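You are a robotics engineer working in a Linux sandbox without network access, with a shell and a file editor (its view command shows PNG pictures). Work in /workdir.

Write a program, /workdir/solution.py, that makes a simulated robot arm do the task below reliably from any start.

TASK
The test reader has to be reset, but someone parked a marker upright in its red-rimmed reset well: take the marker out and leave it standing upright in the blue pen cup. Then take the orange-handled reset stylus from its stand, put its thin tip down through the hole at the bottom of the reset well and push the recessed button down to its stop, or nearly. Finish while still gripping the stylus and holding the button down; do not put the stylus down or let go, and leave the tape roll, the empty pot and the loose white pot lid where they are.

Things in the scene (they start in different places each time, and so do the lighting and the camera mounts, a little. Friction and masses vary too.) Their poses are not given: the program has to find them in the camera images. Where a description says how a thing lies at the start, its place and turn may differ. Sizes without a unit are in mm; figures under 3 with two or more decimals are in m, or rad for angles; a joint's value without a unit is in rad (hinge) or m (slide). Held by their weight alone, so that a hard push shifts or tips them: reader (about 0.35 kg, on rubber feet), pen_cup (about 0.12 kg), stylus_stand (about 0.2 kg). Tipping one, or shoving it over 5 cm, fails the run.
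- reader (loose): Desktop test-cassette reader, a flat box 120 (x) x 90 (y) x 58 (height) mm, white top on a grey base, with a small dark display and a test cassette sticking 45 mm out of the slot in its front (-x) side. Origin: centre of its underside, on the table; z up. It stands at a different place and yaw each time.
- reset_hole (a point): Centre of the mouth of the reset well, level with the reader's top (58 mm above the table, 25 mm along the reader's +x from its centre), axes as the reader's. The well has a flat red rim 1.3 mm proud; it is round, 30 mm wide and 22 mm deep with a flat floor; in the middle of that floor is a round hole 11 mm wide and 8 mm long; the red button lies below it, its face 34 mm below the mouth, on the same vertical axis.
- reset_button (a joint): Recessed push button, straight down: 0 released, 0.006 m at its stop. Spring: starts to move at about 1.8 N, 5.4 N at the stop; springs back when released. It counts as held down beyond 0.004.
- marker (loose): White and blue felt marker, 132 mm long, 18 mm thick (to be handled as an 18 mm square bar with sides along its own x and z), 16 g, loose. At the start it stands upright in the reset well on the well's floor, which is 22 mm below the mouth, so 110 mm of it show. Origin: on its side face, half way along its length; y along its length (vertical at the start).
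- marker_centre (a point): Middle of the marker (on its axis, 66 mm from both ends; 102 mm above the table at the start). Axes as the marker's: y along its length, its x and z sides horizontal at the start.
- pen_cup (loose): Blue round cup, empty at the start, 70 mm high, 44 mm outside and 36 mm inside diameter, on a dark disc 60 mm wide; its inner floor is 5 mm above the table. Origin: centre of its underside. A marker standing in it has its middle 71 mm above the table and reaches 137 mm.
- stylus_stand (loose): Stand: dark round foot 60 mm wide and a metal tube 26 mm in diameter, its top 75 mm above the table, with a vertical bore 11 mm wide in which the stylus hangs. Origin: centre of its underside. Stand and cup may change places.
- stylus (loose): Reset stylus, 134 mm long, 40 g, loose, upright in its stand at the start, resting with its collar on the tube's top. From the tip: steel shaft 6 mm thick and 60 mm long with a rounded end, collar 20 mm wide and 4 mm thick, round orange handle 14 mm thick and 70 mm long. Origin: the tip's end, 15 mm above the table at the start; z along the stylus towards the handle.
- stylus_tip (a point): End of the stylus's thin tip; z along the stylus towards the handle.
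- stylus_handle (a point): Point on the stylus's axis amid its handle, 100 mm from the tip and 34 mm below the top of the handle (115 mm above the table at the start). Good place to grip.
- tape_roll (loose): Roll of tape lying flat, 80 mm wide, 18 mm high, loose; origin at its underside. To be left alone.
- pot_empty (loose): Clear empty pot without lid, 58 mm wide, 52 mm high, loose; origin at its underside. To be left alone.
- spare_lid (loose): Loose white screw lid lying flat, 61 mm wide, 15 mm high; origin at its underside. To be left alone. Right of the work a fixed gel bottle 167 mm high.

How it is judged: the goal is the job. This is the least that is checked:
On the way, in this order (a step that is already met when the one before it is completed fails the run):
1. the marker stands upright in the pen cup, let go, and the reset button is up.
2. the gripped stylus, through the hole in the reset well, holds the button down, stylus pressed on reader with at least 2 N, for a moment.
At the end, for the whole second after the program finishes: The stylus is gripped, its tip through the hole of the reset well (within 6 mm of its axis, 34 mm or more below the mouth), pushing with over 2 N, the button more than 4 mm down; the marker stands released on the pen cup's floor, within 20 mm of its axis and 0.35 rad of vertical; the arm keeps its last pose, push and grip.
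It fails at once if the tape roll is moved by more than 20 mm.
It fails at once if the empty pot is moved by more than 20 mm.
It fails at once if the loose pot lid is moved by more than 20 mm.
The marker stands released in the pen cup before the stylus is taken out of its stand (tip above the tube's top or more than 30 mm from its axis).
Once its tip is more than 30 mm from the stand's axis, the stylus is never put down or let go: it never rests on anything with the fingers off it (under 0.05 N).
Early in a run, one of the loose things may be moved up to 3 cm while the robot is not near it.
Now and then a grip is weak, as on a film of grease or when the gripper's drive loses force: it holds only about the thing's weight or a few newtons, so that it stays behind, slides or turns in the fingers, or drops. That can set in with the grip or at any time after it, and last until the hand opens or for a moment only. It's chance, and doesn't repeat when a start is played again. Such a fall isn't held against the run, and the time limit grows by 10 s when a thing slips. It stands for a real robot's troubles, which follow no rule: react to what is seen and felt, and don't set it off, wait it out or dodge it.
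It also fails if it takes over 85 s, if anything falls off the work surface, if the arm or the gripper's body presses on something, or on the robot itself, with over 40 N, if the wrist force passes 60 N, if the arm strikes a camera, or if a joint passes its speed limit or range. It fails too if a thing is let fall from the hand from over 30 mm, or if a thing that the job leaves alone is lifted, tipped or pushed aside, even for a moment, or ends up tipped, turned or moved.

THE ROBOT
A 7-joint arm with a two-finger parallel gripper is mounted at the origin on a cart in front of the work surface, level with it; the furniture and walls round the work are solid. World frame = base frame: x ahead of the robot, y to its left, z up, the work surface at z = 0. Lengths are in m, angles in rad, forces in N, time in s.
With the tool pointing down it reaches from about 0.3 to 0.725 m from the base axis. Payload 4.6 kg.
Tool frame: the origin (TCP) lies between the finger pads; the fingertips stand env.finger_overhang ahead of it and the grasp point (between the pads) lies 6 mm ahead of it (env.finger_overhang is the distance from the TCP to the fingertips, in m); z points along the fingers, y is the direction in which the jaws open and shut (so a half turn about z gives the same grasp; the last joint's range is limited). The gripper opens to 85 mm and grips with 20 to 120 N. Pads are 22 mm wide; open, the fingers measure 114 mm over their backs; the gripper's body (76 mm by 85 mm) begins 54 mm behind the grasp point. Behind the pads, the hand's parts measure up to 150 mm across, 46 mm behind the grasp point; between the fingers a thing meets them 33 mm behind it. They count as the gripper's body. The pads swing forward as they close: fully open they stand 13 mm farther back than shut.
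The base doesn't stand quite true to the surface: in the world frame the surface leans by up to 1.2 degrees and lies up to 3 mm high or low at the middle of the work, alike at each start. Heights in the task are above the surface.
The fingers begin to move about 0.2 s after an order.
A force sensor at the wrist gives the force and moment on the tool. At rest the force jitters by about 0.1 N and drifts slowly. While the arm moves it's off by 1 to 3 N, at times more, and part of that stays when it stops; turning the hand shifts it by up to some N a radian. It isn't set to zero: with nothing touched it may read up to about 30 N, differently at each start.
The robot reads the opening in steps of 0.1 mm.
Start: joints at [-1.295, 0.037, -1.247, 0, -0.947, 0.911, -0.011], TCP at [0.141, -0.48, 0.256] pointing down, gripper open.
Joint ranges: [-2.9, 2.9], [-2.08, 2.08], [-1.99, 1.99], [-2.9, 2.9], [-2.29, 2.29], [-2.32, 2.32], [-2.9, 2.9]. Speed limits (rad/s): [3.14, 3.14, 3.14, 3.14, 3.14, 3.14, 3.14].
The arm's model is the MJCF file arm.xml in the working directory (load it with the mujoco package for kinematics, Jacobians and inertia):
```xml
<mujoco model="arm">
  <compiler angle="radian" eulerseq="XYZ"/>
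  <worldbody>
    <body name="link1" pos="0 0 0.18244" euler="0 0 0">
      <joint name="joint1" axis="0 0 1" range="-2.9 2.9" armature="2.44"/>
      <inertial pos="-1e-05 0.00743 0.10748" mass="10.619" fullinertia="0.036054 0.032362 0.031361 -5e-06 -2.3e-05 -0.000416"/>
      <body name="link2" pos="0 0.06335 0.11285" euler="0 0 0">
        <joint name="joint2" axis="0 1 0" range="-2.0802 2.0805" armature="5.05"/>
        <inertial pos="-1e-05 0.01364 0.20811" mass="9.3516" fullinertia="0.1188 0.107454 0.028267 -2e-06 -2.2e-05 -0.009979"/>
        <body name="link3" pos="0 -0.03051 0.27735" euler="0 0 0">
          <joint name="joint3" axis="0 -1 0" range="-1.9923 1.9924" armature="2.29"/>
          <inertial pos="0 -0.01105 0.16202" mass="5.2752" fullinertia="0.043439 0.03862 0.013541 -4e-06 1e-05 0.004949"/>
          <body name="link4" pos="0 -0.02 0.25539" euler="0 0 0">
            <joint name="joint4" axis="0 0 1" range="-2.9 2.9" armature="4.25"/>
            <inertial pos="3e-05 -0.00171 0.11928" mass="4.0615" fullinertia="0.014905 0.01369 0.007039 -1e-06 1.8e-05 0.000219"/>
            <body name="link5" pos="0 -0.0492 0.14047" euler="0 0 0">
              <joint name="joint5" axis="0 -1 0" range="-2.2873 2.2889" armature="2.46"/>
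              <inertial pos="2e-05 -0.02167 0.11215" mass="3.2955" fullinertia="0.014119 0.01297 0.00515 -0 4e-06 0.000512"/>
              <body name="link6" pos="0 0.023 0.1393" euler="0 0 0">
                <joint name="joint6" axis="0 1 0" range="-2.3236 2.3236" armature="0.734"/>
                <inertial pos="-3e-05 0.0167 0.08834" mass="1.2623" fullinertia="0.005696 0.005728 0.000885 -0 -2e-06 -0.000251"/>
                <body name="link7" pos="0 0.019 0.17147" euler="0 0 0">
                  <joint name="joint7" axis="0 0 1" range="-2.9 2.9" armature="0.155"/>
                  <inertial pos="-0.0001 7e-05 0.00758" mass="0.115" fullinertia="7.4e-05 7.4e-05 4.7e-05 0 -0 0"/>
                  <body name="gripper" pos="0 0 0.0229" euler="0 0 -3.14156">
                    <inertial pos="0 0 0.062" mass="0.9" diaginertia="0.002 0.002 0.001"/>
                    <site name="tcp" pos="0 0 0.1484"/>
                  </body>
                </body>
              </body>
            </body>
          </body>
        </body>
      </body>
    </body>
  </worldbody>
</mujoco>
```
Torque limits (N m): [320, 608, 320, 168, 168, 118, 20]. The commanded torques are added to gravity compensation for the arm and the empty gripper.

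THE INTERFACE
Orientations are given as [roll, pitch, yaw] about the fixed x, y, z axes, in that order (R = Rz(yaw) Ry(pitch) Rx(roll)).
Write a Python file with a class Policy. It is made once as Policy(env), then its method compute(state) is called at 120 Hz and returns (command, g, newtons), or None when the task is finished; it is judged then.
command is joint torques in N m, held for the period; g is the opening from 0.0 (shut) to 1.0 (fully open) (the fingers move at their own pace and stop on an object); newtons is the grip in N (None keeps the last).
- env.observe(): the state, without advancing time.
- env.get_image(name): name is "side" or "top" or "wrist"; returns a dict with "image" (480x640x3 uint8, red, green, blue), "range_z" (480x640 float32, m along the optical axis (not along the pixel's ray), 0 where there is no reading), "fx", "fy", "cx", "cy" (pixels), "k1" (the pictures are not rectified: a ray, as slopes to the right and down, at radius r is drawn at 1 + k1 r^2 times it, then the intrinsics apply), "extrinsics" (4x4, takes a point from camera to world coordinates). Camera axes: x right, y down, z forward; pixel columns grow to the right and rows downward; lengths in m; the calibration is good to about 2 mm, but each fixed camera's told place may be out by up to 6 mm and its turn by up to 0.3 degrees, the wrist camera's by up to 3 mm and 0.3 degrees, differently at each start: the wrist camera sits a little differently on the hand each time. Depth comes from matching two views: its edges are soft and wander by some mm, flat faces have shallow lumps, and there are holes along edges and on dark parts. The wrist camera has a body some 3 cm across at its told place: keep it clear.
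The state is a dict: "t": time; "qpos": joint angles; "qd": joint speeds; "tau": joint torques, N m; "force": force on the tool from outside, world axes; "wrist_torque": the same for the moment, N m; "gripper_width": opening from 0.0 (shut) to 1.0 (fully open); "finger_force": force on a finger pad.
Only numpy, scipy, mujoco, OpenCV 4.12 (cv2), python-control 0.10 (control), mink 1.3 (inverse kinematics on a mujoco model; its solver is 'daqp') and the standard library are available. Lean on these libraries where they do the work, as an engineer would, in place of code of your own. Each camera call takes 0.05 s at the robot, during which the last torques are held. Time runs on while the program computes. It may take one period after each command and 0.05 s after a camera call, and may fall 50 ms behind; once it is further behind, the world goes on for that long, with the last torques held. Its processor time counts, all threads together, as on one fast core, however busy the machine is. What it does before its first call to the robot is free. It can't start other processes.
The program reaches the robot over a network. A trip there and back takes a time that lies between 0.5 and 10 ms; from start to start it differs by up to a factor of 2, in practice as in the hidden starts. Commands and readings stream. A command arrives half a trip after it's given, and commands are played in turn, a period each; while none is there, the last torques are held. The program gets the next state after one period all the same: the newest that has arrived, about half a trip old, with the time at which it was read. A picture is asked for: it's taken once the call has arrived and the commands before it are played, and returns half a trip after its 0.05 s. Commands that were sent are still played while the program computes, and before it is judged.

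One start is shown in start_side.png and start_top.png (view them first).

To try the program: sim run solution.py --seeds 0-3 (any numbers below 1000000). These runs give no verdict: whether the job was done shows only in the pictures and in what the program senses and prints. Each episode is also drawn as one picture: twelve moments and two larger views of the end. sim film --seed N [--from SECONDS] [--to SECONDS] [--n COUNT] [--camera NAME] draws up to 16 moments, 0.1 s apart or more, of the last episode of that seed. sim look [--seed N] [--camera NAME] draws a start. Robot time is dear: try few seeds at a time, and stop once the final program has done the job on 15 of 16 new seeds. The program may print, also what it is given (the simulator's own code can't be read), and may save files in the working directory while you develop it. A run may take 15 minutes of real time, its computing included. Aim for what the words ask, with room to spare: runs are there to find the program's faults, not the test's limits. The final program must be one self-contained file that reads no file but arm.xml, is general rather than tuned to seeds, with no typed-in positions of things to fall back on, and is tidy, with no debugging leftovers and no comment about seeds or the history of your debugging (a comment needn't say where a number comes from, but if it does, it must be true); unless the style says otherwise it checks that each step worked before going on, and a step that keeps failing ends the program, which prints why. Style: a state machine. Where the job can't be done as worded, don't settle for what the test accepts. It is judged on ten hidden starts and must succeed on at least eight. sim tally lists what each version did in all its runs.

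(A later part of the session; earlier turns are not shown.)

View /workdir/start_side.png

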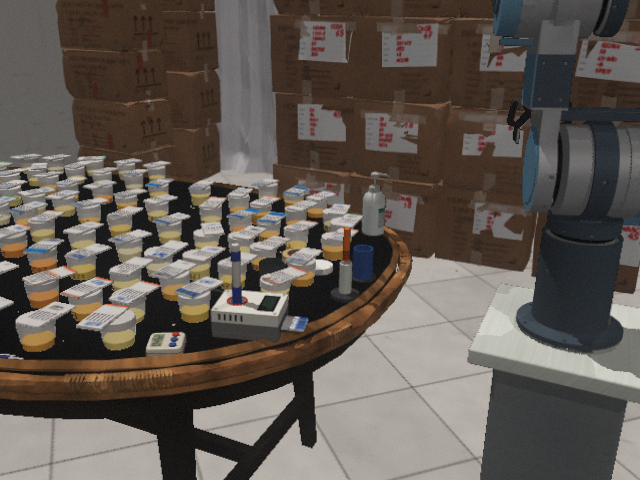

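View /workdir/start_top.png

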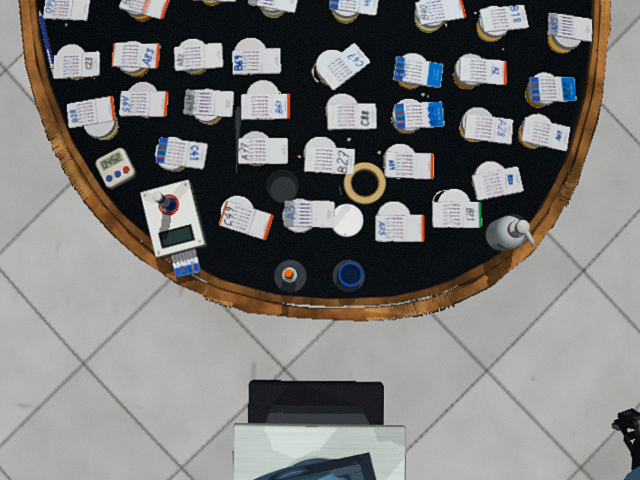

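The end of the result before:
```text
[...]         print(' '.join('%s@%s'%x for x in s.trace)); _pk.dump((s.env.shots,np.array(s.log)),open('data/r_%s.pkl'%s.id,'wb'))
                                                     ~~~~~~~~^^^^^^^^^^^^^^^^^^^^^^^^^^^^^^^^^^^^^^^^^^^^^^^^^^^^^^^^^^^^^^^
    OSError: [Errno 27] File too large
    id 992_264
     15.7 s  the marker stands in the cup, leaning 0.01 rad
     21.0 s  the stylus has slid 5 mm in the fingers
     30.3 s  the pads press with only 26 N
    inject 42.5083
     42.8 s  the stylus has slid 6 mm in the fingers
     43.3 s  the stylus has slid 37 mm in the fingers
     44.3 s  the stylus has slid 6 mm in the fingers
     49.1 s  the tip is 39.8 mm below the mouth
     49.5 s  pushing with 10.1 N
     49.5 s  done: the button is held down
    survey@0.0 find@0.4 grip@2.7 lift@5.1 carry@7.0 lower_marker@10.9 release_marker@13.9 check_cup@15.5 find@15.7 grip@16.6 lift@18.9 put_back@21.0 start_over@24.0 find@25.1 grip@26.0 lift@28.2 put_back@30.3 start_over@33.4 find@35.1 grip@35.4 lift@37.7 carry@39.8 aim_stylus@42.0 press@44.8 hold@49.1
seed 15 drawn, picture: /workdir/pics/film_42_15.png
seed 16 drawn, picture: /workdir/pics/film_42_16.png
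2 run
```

```bash
cd /workdir; rm -f data/r_*; awk 'length>120{print FILENAME": "FNR": "length}' solution.py; python -m pyflakes solution.py 2>&1 | head; sed -n '/^class Policy/,$p' solution.py
```

```text
solution.py: 777: 122
class Policy:
    def __init__(self, env):
        self.env = env
        self.arm = self.state = self.force = None
        self.opening, self.grip_force = FULL_OPENING, GRIP_FORCE
        self.camera_error, self.plane, self.up = np.zeros(3), np.zeros(3), Z
        self.map = HeightMap()
        self.rod = MARKER
        self.rough = None        # where to look for the rod
        self.found = None        # its pose before the grip
        self.seat = None         # where its lower end rested then
        self.held = None         # its pose in the tool frame while it is gripped
        self.backdrop = None     # the overhead view before the rod was carried
        self.cup = self.well = self.stand = self.marker_yaw = self.tare = None
        self.misses = 0
        self.machine = self.run()

    def compute(self, state):
        self.state = state
        if self.arm is None:
            self.arm, self.force = Arm(state["qpos"]), state["force"]
        self.force = 0.6 * self.force + 0.4 * state["force"]
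        try:
            next(self.machine)
        except StopIteration:
            return None
        return self.arm.torque(state["qpos"], state["qd"]), self.opening / FULL_OPENING, self.grip_force

    def run(self):
        step, visits = self.survey, Counter()
        try:
            while step is not None:
                visits[self.rod, step] += 1
                if visits[self.rod, step] > MAX_VISITS:
                    raise Failure(f"'{step.__name__}' keeps failing with the {self.rod.name}")
                try:
                    step = yield from step()
                except Dropped:
                    self.say(f"the {self.rod.name} has left the fingers")
                    step = self.after_drop
                except Bumped:
                    self.say(f"unexpected contact in '{step.__name__}'")
                    step = self.after_bump
            self.say("done: the button is held down")
        except Failure as failure:
            self.say(f"giving up: {failure}")

    def say(self, text):
        print(f"{self.state['t']:5.1f} s  {text}")

    # ------------------------------------------------------------ senses

    @property
    def width(self):
        return self.state["gripper_width"] * FULL_OPENING

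    def picture(self, camera):
        """Take a picture at rest and enter it in the height map."""
        yield from self.wait(0.12)
        tcp, R = self.arm.fk(self.state["qpos"])
        view = View(self.env.get_image(camera), tcp, R, self.camera_error * (camera == "wrist"))
        yield
        if not view.fit_table():
            view.plane = self.plane
        elif camera == "wrist":
            self.plane = view.plane
            self.up = unit(0.7 * self.up + 0.3 * np.r_[-view.plane[:2], 1])
        view.set_heights()
        yield
        if camera == "top":
            points = view.xyz[in_reach(view)]
            points[:, 2] = view.height_of(points) + points[:, :2] @ self.plane[:2] + self.plane[2]
        else:
            things = view.solid & (np.abs(view.height) < 0.2) & ~widen(view.hand, 11)
            points = view.xyz[::2, ::2][things[::2, ::2]]
        if self.held is not None:
            along, off = Pose(tcp + R @ self.held.top, R @ self.held.axis).split(points)
            points = points[(off > 0.022) | (along > self.rod.length + 0.06)]
        self.map.update(points)
        yield
        return view

    def check_hold(self):
        """Measure the rod in the hand again; returns the view and how far its lower end has moved."""
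        view = yield from self.picture("wrist")
        held = see_held(view, self.rod)
        if held is None:
            raise Dropped
        moved = np.linalg.norm(held.at(self.rod.length) - self.held.at(self.rod.length))
        self.held = held
        return view, moved

    def note_slip(self, moved, tolerance=0.004):
        if moved > tolerance:
            self.say(f"the {self.rod.name} has slid {1000 * moved:.0f} mm in the fingers")
            self.grip_force = FIRM_GRIP_FORCE
        return moved > tolerance

    def grip_is_weak(self):
        weak = self.state["finger_force"] < WEAK_GRIP_FORCE
        if weak:
            self.say(f"the pads press with only {self.state['finger_force']:.0f} N")
        return weak

    def lower_end(self):
        p, R = self.arm.fk(self.state["qpos"])
        return p + R @ self.held.at(self.rod.length)

    # ------------------------------------------------------------ motions

    def tick(self):
        """Let one period pass, watching the grip."""
        if self.held is not None and self.width < self.rod.width / 2:
            raise Dropped
        if self.held is not None and self.state["finger_force"] < WEAK_GRIP_FORCE:
            self.grip_force = FIRM_GRIP_FORCE
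        yield

    def wait(self, duration):
        for _ in range(round(duration / DT)):
            yield from self.tick()

    def halt(self):
        self.arm.set_joints(self.state["qpos"])

    def move(self, p, R=None, speed=0.25, acceleration=1.0, limit=15.0):
        """Move in a straight line; Bumped if the force changes by more than the limit."""
        p0, R0, tare = self.arm.p, self.arm.R, self.force
        rotation = np.zeros(3) if R is None else Rotation.from_matrix(R @ R0.T).as_rotvec()
        length, angle = np.linalg.norm(p - p0), np.linalg.norm(rotation)
        duration = max(1.875 * length / speed, np.sqrt(5.8 * length / acceleration),
                       1.875 * angle / 1.6, np.sqrt(5.8 * angle / 6.0))
        for u in smooth(duration):
            self.arm.set_pose(p0 + u * (p - p0), turn(rotation, u) @ R0)
            yield from self.guard(tare, limit)

    def swing(self, p, R, speed=1.5):
        """Move to a pose in joint space, well above the table."""
        goal, start, tare = self.arm.solve(p, R), self.arm.q, self.force
        if goal is None:
            raise Failure(f"the {self.rod.name} is out of reach")
        angle = np.abs(goal - start).max()
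        for u in smooth(max(1.875 * angle / speed, np.sqrt(5.8 * angle / 3.0))):
            self.arm.set_joints(start + u * (goal - start))
            yield from self.guard(tare, 25.0)

    def guard(self, tare, limit):
        if np.linalg.norm(self.force - tare) > limit:
            self.halt()
            raise Bumped
        yield from self.tick()

    def feel(self, direction, distance, speed, limit, tare):
        """Advance, slowing at the end of the way, until it pushes back; returns whether it did."""
        start, gone, pace = self.arm.p, 0.0, 0.0
        while gone < distance:
            if np.linalg.norm(self.force - tare) > limit:
                self.halt()
                return True
            pace = min(speed, pace + 0.3 * DT, 0.012 + 3.0 * max(distance - gone - 0.008, 0))
            gone += pace * DT
            self.arm.set_pose(start + gone * direction, self.arm.R)
            yield from self.tick()
        return False

    def set_opening(self, opening):
        """Order the fingers and wait until they have come to rest."""
        self.opening = opening
        yield from self.wait(0.3)
        for _ in range(25):
            before = self.width
            yield from self.wait(0.06)
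            if abs(self.width - before) < 0.0003:
                return

    def let_go(self):
        self.held, self.grip_force = None, GRIP_FORCE
        yield from self.set_opening(0.045)

    def rise(self):
        """Back the empty hand out along its fingers, then up to the travel height."""
        if self.arm.p[2] < TRAVEL_HEIGHT - 0.03:
            yield from self.move(self.arm.p - 0.065 * self.arm.R[:, 2], limit=30.0)
        if self.arm.p[2] < TRAVEL_HEIGHT - 0.05:
            yield from self.move(np.r_[self.arm.p[:2], TRAVEL_HEIGHT], limit=30.0)

    def hover(self, point, height=TRAVEL_HEIGHT):
        """Bring the empty hand above a point, pointing down, with the camera on the far side."""
        p, R = np.r_[point[:2], height], frame(-Z, bearing(point))
        if self.arm.p[2] < height - 0.02:
            yield from self.move(np.r_[self.arm.p[:2], height])
        yield from self.swing(p, R)

    # ------------------------------------------------------------ plans

    def has_room(self, p, R, opening, margin):
        """Whether the arm can take a pose with its hand and wrist clear of the things and of its own base."""
        hand = p + hand_outline(opening) @ R.T
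        if np.any(hand[:, 2] < self.map.under(hand, margin) - 0.002):
            return False
        q = self.arm.solve(p, R)
        if q is None:
            return False
        joints = self.arm.wrist_joints(q)
        links = np.vstack([np.linspace(joints[0], joints[1], 5), np.linspace(joints[1], p - 0.09 * R[:, 2], 10)])
        radii = np.r_[np.full(5, 0.075), np.linspace(0.075, 0.045, 10)]
        return np.hypot(*joints[:, :2].T).min() > 0.26 and np.all(links[:, 2] - radii > self.map.under(links, 0.05))

    def upright(self, held, yaw):
        """The hand's orientation that makes a held rod plumb, with the jaws' axis set by yaw."""
        y = unit(Y - held.axis[1] * held.axis)
        return frame(-self.up, yaw) @ np.array([np.cross(y, held.axis), y, held.axis])

    def plan_delivery(self, held):
        """The orientation in which to put the held rod into its target, or None."""
        mouth, depth = (self.cup, CUP_TOP - CUP_FLOOR) if self.rod is MARKER else (self.well, BUTTON_FACE + BUTTON_TRAVEL)
        for offset in sorted(np.radians(np.arange(-180, 180, 20)), key=abs):
            R = self.upright(held, bearing(mouth) + offset)
            p = mouth - depth * self.up - R @ held.at(self.rod.length)
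            fits = self.has_room(p, R, 0.045, 0.016) and self.arm.solve(p + 0.16 * Z, R) is not None
            yield
            if fits:
                return R
        return None

    def grips_from_above(self, pose):
        """Grips along a standing rod, the handiest first; the marker is taken across two flats."""
        ahead = bearing(pose.top)
        if self.rod is MARKER:
            offsets = wrap(self.marker_yaw - ahead, np.pi / 2) + np.pi / 2 * np.arange(-1, 2)
        else:
            offsets = np.radians(np.arange(-100, 101, 20))
        for offset in sorted(offsets, key=abs):
            yield pose, pose.at(self.rod.grip_depth), frame(pose.axis, ahead + offset), 0.045, 0.012

    def grips_aslant(self, pose):
        """Grips on a fallen rod with the hand aslant, so that it can be turned upright afterwards."""
        choices = [pose]
        if self.rod is MARKER and pose.lean > 1.3:
            choices.append(Pose(pose.at(self.rod.length), -pose.axis))
        styles = ((0.008, 0.04, 0), (0.004, 0.028, 0), (0.004, 0.028, 0.2), (0.004, 0.028, -0.2))
        for (margin, opening, roll), rod_pose in product(styles, choices):
            level = unit(np.cross(rod_pose.axis, Z))
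            corners = np.array([[-PAD_HALF_WIDTH, side * (opening / 2 + 0.007), self.env.finger_overhang]
                                for side in (-1, 1)])
            for tilt, distance in product(np.radians([45, 35, 25, 15, 5]), (0.035, 0.05, 0.02, 0.01)):
                z = turn(level, min(tilt, rod_pose.lean)) @ -Z
                R = turn(rod_pose.axis, roll) @ np.column_stack([np.cross(level, z), level, z])
                p = rod_pose.at(distance) - 0.012 * R[:, 2]
                lowest = p + corners @ R.T
                sunk = np.max(lowest[:, :2] @ self.plane[:2] + self.plane[2] + 0.002 - lowest[:, 2])
                yield rod_pose, p + max(sunk, 0) * Z, R, opening, margin

    def plan_grip(self, pose):
        """The first grip that has room, both here and at the rod's target."""
        self.map.erase(pose, self.rod)
        standing = pose.lean < 0.6
        grips = self.grips_from_above(pose) if standing else self.grips_aslant(pose)
        for count, (rod_pose, p, R, opening, margin) in enumerate(grips):
            if count % 4 == 0:
                yield
            if not all(self.has_room(p - back * R[:, 2], R, opening, margin) for back in (0, 0.03, 0.06)):
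                continue
            held = Pose(R.T @ (rod_pose.top - p), R.T @ rod_pose.axis)
            if standing or (yield from self.plan_delivery(held)) is not None:
                return rod_pose, p, R, opening, held
        raise Failure(f"there is no room to grip the {self.rod.name} where it is")

    # ------------------------------------------------------------ states

    def survey(self):
        """Calibrate the wrist camera on the fingers and find the things from overhead."""
        error = see_camera_error((yield from self.picture("wrist")))
        view = yield from self.picture("top")
        marker, self.stand = overhead_standing(view, MARKER), overhead_standing(view, STYLUS)
        self.cup, self.backdrop = overhead_cup(view), layers(view)
        if any(seen is None for seen in (error, marker, self.stand, self.cup)):
            self.say("the fingers, the marker, the stylus or the cup did not show")
            return self.survey
        self.camera_error = self.camera_error + error
        self.rough = Pose(marker, -Z)
        return self.find

    def find(self):
        """Measure the rod with the wrist camera."""
        standing = self.rough.lean < 0.6
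        point = self.rough.top if standing else self.rough.at(self.rod.body / 2)
        self.opening = FULL_OPENING
        yield from self.hover(point if standing else point - 0.03 * unit(point * [1, 1, 0]))
        view = yield from self.picture("wrist")
        self.found = see_standing(view, self.rod, point, 0.055) if standing else see_fallen(view, self.rod, self.rough)
        if self.found is None:
            self.say(f"the {self.rod.name} is not where it was expected")
            return self.search
        if self.found.lean < 0.07:
            self.found.axis = -self.up
        if self.well is None:
            yield
            self.well = see_well(view, self.found.top)
            if self.well is None:
                return self.search
            self.marker_yaw = see_reader_yaw(view, self.well)
        return self.grip

    def grip(self):
        """Close the fingers on the rod and check their width."""
        self.found, p, R, self.opening, held = yield from self.plan_grip(self.found)
        above = p - 0.06 * R[:, 2]
        if self.found.lean >= 0.6:
            yield from self.swing(np.r_[above[:2], TRAVEL_HEIGHT], R)
        yield from self.move(above, R)
        yield from self.move(p, speed=0.1, limit=8.0)
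        yield from self.set_opening(0.0)
        if not 0.75 * self.rod.width < self.width < 1.45 * self.rod.width:
            self.say(f"the fingers closed to {1000 * self.width:.0f} mm, not on the {self.rod.name}")
            return self.start_over
        self.held = held
        return self.lift

    def lift(self):
        """Lift the rod clear, checking on the way that it comes along."""
        lying = self.found.lean > 1.2
        out = Z if lying else -self.found.axis
        if not lying:
            yield from self.check_hold()
        self.seat = self.lower_end()
        yield from self.move(self.arm.p + self.rod.trial_lift * out, acceleration=0.4, limit=30.0)
        _, moved = yield from self.check_hold()
        if self.note_slip(moved, 0.012 if lying else 0.004) or self.grip_is_weak():
            return self.put_back
        rise = max(CUP_TOP + CARRY_CLEARANCE - self.lower_end()[2], 0.02)
        yield from self.move(self.arm.p + rise / out[2] * out, acceleration=0.5)
        _, moved = yield from self.check_hold()
        slipping = self.note_slip(moved) or self.grip_is_weak()
        return self.put_back if slipping and not lying else self.carry

    def put_back(self):
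        """Set a slipping rod down where it came from, to grip it anew."""
        out = Z if self.found.lean > 1.2 else -self.found.axis
        R = Rotation.align_vectors(self.found.axis, self.arm.R @ self.held.axis)[0].as_matrix() @ self.arm.R
        gap = max((self.lower_end() - self.seat) @ out, 0.0)
        yield from self.move(self.seat + gap * out - R @ self.held.at(self.rod.length), R, acceleration=0.5)
        yield from self.feel(-out, gap + 0.001, 0.05, 3.0, self.force)
        yield from self.check_hold()
        if (self.lower_end() - self.seat) @ out < 0.008:
            return self.start_over
        self.say(f"the {self.rod.name} does not go back in; keeping hold of it")
        rise = max(CUP_TOP + CARRY_CLEARANCE - self.lower_end()[2], 0.02)
        yield from self.move(self.arm.p + rise / out[2] * out, acceleration=0.5, limit=30.0)
        return self.carry

    def start_over(self):
        """Let go, back off and look at the rod again."""
        yield from self.let_go()
        yield from self.rise()
        self.rough = self.found
        return self.find

    def carry(self):
        """Carry the rod, upright, over whatever is in the way to just above its target."""
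        view = yield from self.picture("top")
        self.backdrop = np.where(in_reach(view)[..., None], layers(view), self.backdrop)
        if self.rod is MARKER:
            cup, stand = overhead_cup(view), overhead_standing(view, STYLUS)
            self.cup = self.cup if cup is None else cup
            self.stand = self.stand if stand is None else stand
        mouth = self.cup if self.rod is MARKER else self.well
        R = yield from self.plan_delivery(self.held)
        if R is None:
            raise Failure(f"the arm has no room to bring the {self.rod.name} in upright")
        end = self.held.at(self.rod.length)
        above = mouth + 0.02 * self.up - R @ end
        if Rotation.from_matrix(R @ self.arm.R.T).magnitude() > 1.8 or abs(self.held.axis[0]) > 0.3:
            yield from self.move(np.r_[self.arm.p[:2], max(self.arm.p[2], 0.27)], acceleration=0.6)
            yield from self.swing(np.r_[above[:2], 0.27], R)
        else:
            way = np.linspace(self.lower_end(), mouth, 100)
            height = self.map.under(way, 0.032).max() + CARRY_CLEARANCE - (R @ end)[2]
            height = max(height, above[2])
            if height > self.arm.p[2] + 0.006:
                yield from self.move(np.r_[self.arm.p[:2], height], acceleration=0.5)
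            yield from self.move(np.r_[above[:2], height], R, speed=0.4, acceleration=0.8)
        _, moved = yield from self.check_hold()
        self.note_slip(moved)
        end = self.held.at(self.rod.length)
        yield from self.move(mouth + 0.02 * self.up - R @ end, acceleration=0.6, limit=8.0)
        return self.lower_marker if self.rod is MARKER else self.aim_stylus

    def line_up(self, point):
        """Make the held rod plumb, with its lower end at a point."""
        R = self.upright(self.held, bearing(self.arm.R[:, 1]) + np.pi / 2)
        end = self.held.at(self.rod.length)
        short = (point - self.lower_end()) @ self.up
        if short > 0.003:
            yield from self.move(self.arm.p + short * self.up, acceleration=0.5)
        yield from self.move(point - R @ end, R, acceleration=0.4, limit=8.0)

    def lower_marker(self):
        """Lower the marker onto the cup's floor."""
        view, moved = yield from self.check_hold()
        self.note_slip(moved)
        cup = see_cup(view, self.cup)
        if cup is None:
            self.say("the cup is not under the marker")
            yield from self.move(self.arm.p + 0.03 * Z, acceleration=0.5)
            view, _ = yield from self.check_hold()
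            cup = see_cup(view, self.cup)
            if cup is None:
                return self.carry
        self.cup = cup
        yield from self.line_up(cup + 0.008 * self.up)
        yield from self.wait(0.1)
        yield from self.feel(-self.up, 0.008 + CUP_TOP - CUP_FLOOR + 0.003, 0.05, 3.0, self.force)
        yield from self.check_hold()
        gap = (self.lower_end() - cup) @ self.up + CUP_TOP - CUP_FLOOR
        if gap > 0.012:
            self.say(f"the marker stopped {1000 * gap:.0f} mm above the cup's floor")
            yield from self.move(self.arm.p + (CUP_TOP + 0.02 - gap) * self.up, acceleration=0.5, limit=30.0)
            return self.lower_marker
        return self.release_marker

    def release_marker(self):
        yield from self.let_go()
        yield from self.rise()
        return self.check_cup

    def check_cup(self):
        """See that the marker stands on the cup's floor, then turn to the stylus."""
        if self.arm.R[2, 2] > -0.95 or np.linalg.norm(self.arm.p[:2] - self.cup[:2]) > 0.03:
            yield from self.hover(self.cup)
        view = yield from self.picture("wrist")
        pose = see_standing(view, MARKER, self.cup, 0.045)
        if pose is None or pose.lean > 0.34 or abs(view.height_of(pose.top) - CUP_FLOOR - MARKER.length) > 0.012:
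            self.say("the marker is not standing in the cup")
            return self.search
        self.say(f"the marker stands in the cup, leaning {pose.lean:.2f} rad")
        self.rod, self.rough = STYLUS, Pose(self.stand, -Z)
        return self.find

    def aim_stylus(self):
        """Line the tip up with the well, both measured in the same picture."""
        for _ in range(4):
            view, moved = yield from self.check_hold()
            self.note_slip(moved)
            well = see_well(view, self.well)
            if well is None:
                self.say("the well is not under the stylus")
                yield from self.move(self.arm.p + 0.02 * Z, acceleration=0.5)
                return self.aim_stylus
            self.well = well
            # After a miss, try round the measured centre.
            angle = 2.4 * self.misses
            goal = well + 0.006 * self.up + 0.003 * (self.misses > 1) * np.array([np.cos(angle), np.sin(angle), 0])
            error = np.linalg.norm(goal - self.lower_end())
            yield from self.line_up(goal)
            if error < 0.002:
                return self.press
        return self.aim_stylus

    def push(self, tare, duration):
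        """Push down until the force has settled at PRESS_FORCE, giving way sideways."""
        settled = 0.0
        while settled < duration:
            force = self.force - tare
            along = force @ self.up
            sideways = force - along * self.up
            excess = max(np.linalg.norm(sideways) - 1.5, 0.0)
            velocity = -0.009 * np.clip((PRESS_FORCE - along) / 6, -2, 1) * self.up
            if excess > 0:
                velocity += min(0.002 * excess, 0.005) * unit(sideways)
            self.arm.set_pose(self.arm.p + velocity * DT, self.arm.R)
            fingertips = self.arm.p + self.env.finger_overhang * self.arm.R[:, 2]
            if (fingertips - self.well) @ self.up < 0.012:
                return False
            settled = settled + DT if along > PRESS_FORCE - 1.5 else 0.0
            yield from self.tick()
        return True

    def press(self):
        """Go down through the hole and push; the tip's depth tells the button's stop from the well's floor."""
        yield from self.wait(0.1)
        tare = self.force
        yield from self.feel(-self.up, 0.006 + WELL_FLOOR - 0.002, 0.04, 3.0, tare)
        pressing = yield from self.push(tare, 0.3)
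        _, moved = yield from self.check_hold()
        self.note_slip(moved)
        depth = (self.well - self.lower_end()) @ self.up
        if pressing and depth > BUTTON_FACE + BUTTON_TRAVEL - 0.003:
            self.say(f"the tip is {1000 * depth:.1f} mm below the mouth")
            self.tare = tare
            return self.hold
        self.say(f"the tip stopped {1000 * depth:.0f} mm below the mouth")
        self.misses += 1
        yield from self.move(self.arm.p + (max(depth, 0) + 0.008) * self.up, acceleration=0.4, limit=30.0)
        return self.aim_stylus

    def hold(self):
        """Finish once the push is steady."""
        if not (yield from self.push(self.tare, 0.4)):
            raise Failure("the stylus slides through the fingers")
        self.say(f"pushing with {(self.force - self.tare) @ self.up:.1f} N")
        return None

    def after_drop(self):
        """Open the hand and look first in the holder, if any, that the rod was over."""
        end = self.lower_end()
        yield from self.let_go()
        yield from self.rise()
        if self.rod is MARKER and np.linalg.norm(end[:2] - self.cup[:2]) < 0.03:
            return self.check_cup
        if min(np.linalg.norm(end[:2] - p[:2]) for p in (self.well, self.found.top)) < 0.03:
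            self.rough = Pose(end, -Z)
            return self.find
        return self.search

    def after_bump(self):
        """Back off from an unexpected contact and take the step again."""
        if self.held is None:
            yield from self.rise()
            return self.find
        yield from self.move(self.arm.p + 0.03 * Z, acceleration=0.5, limit=40.0)
        _, moved = yield from self.check_hold()
        self.note_slip(moved)
        return self.carry

    def search(self):
        """Swing the arm aside and look for the rod from overhead."""
        self.opening = FULL_OPENING
        side = np.sign(self.arm.p[1]) * 1.0
        yield from self.hover(0.5 * np.array([np.cos(side), np.sin(side)]), 0.26)
        view = yield from self.picture("top")
        top = overhead_standing(view, self.rod)
        self.rough = overhead_fallen(view, self.backdrop, self.rod) if top is None else Pose(top, -Z)
        if self.rough is None:
            raise Failure(f"the {self.rod.name} is nowhere to be seen")
        if self.rod is MARKER and self.rough.lean < 0.6 and np.linalg.norm(self.rough.top[:2] - self.cup[:2]) < 0.04:
            return self.check_cup
        return self.find
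```

```bash
cd /workdir; python - <<'E'
s=open('solution.py').read()
def rep(a,b):
    global s
    assert s.count(a)==1,a
    s=s.replace(a,b)
rep('''        view = yield from self.picture("wrist")
        held = see_held(view, self.rod)
        if held is None:
            raise Dropped
''','''        for _ in range(3):
            view = yield from self.picture("wrist")
            held = see_held(view, self.rod)
            if held is not None:
                break
            yield from self.wait(0.3)
        else:
            raise Failure(f"the fingers hold something, but the {self.rod.name} does not show between them")
''')
rep('''        mouth, depth = (self.cup, CUP_TOP - CUP_FLOOR) if self.rod is MARKER else (self.well, BUTTON_FACE + BUTTON_TRAVEL)
''','''        mouth = self.cup if self.rod is MARKER else self.well
        depth = CUP_TOP - CUP_FLOOR if self.rod is MARKER else BUTTON_FACE + BUTTON_TRAVEL
''')
rep("until it pushes back; returns whether it did.","or stop early if something pushes back.")
rep('''                self.halt()
                return True
''','''                self.halt()
                return
''')
rep('''            yield from self.tick()
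        return False

    def set_opening''','''            yield from self.tick()

    def set_opening''')
rep('''        side = np.sign(self.arm.p[1]) * 1.0
''','''        side = np.copysign(1.0, self.arm.p[1])
''')
rep('''    def release_marker(self):
''','''    def release_marker(self):
        """Open the fingers and back away."""
''')
rep('''        """Push down until the force has settled at PRESS_FORCE, giving way sideways."""''','''        """Push down, giving way sideways, until the force stays near PRESS_FORCE; False if it never does."""''')
open('solution.py','w').write(s)
E
sim run solution.py --seeds 100-107
```

```text
seed 100: ran (29.94 s)
  peaks (forces smoothed over 0.04 s; joint_speed as a share of its limit): {'wrist_N': 12.99, 'joint_speed': 0.51}
  printed:
     15.1 s  the marker stands in the cup, leaning 0.02 rad
     28.2 s  the tip is 40.5 mm below the mouth
     28.6 s  pushing with 10.3 N
     28.6 s  done: the button is held down
seed 101: ran (30.51 s)
  peaks (forces smoothed over 0.04 s; joint_speed as a share of its limit): {'wrist_N': 13.31, 'joint_speed': 0.48}
  printed:
     15.9 s  the marker stands in the cup, leaning 0.01 rad
     28.8 s  the tip is 40.5 mm below the mouth
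     29.2 s  pushing with 10.6 N
     29.2 s  done: the button is held down
seed 102: ran (31.17 s)
  peaks (forces smoothed over 0.04 s; joint_speed as a share of its limit): {'wrist_N': 12.74, 'joint_speed': 0.49}
  printed:
     16.3 s  the marker stands in the cup, leaning 0.01 rad
     29.5 s  the tip is 40.7 mm below the mouth
     29.9 s  pushing with 9.8 N
     29.9 s  done: the button is held down
seed 103: ran (29.3 s, 0.06 s of it while the program computed)
  peaks (forces smoothed over 0.04 s; joint_speed as a share of its limit): {'wrist_N': 12.03, 'joint_speed': 0.48}
  printed:
     13.9 s  the marker stands in the cup, leaning 0.01 rad
     27.6 s  the tip is 40.1 mm below the mouth
     28.0 s  pushing with 10.3 N
     28.0 s  done: the button is held down
seed 104: ran (29.77 s, 0.06 s of it while the program computed)
  peaks (forces smoothed over 0.04 s; joint_speed as a share of its limit): {'wrist_N': 12.81, 'joint_speed': 0.51}
  printed:
     14.4 s  the marker stands in the cup, leaning 0.01 rad
     28.1 s  the tip is 40.6 mm below the mouth
     28.5 s  pushing with 11.2 N
     28.5 s  done: the button is held down
seed 105: ran (30.49 s)
  peaks (forces smoothed over 0.04 s; joint_speed as a share of its limit): {'wrist_N': 12.55, 'joint_speed': 0.48}
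  printed:
     15.8 s  the marker stands in the cup, leaning 0.01 rad
     28.8 s  the tip is 40.7 mm below the mouth
     29.2 s  pushing with 10.3 N
     29.2 s  done: the button is held down
seed 106: ran (29.96 s, 0.13 s of it while the program computed)
  peaks (forces smoothed over 0.04 s; joint_speed as a share of its limit): {'wrist_N': 12.75, 'joint_speed': 0.48}
  printed:
     15.1 s  the marker stands in the cup, leaning 0.02 rad
     28.3 s  the tip is 40.2 mm below the mouth
     28.7 s  pushing with 10.4 N
     28.7 s  done: the button is held down
seed 107: ran (29.57 s)
  peaks (forces smoothed over 0.04 s; joint_speed as a share of its limit): {'wrist_N': 12.7, 'joint_speed': 0.48}
  printed:
     13.7 s  the marker stands in the cup, leaning 0.00 rad
     27.9 s  the tip is 40.6 mm below the mouth
     28.3 s  pushing with 10.8 N
     28.3 s  done: the button is held down
seed 100 drawn, picture: /workdir/pics/film_50_100.png
seed 101 drawn, picture: /workdir/pics/film_50_101.png
seed 102 drawn, picture: /workdir/pics/film_50_102.png
seed 103 drawn, picture: /workdir/pics/film_50_103.png
seed 104 drawn, picture: /workdir/pics/film_50_104.png
seed 105 drawn, picture: /workdir/pics/film_50_105.png
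seed 106 drawn, picture: /workdir/pics/film_50_106.png
seed 107 drawn, picture: /workdir/pics/film_50_107.png
8 run
```

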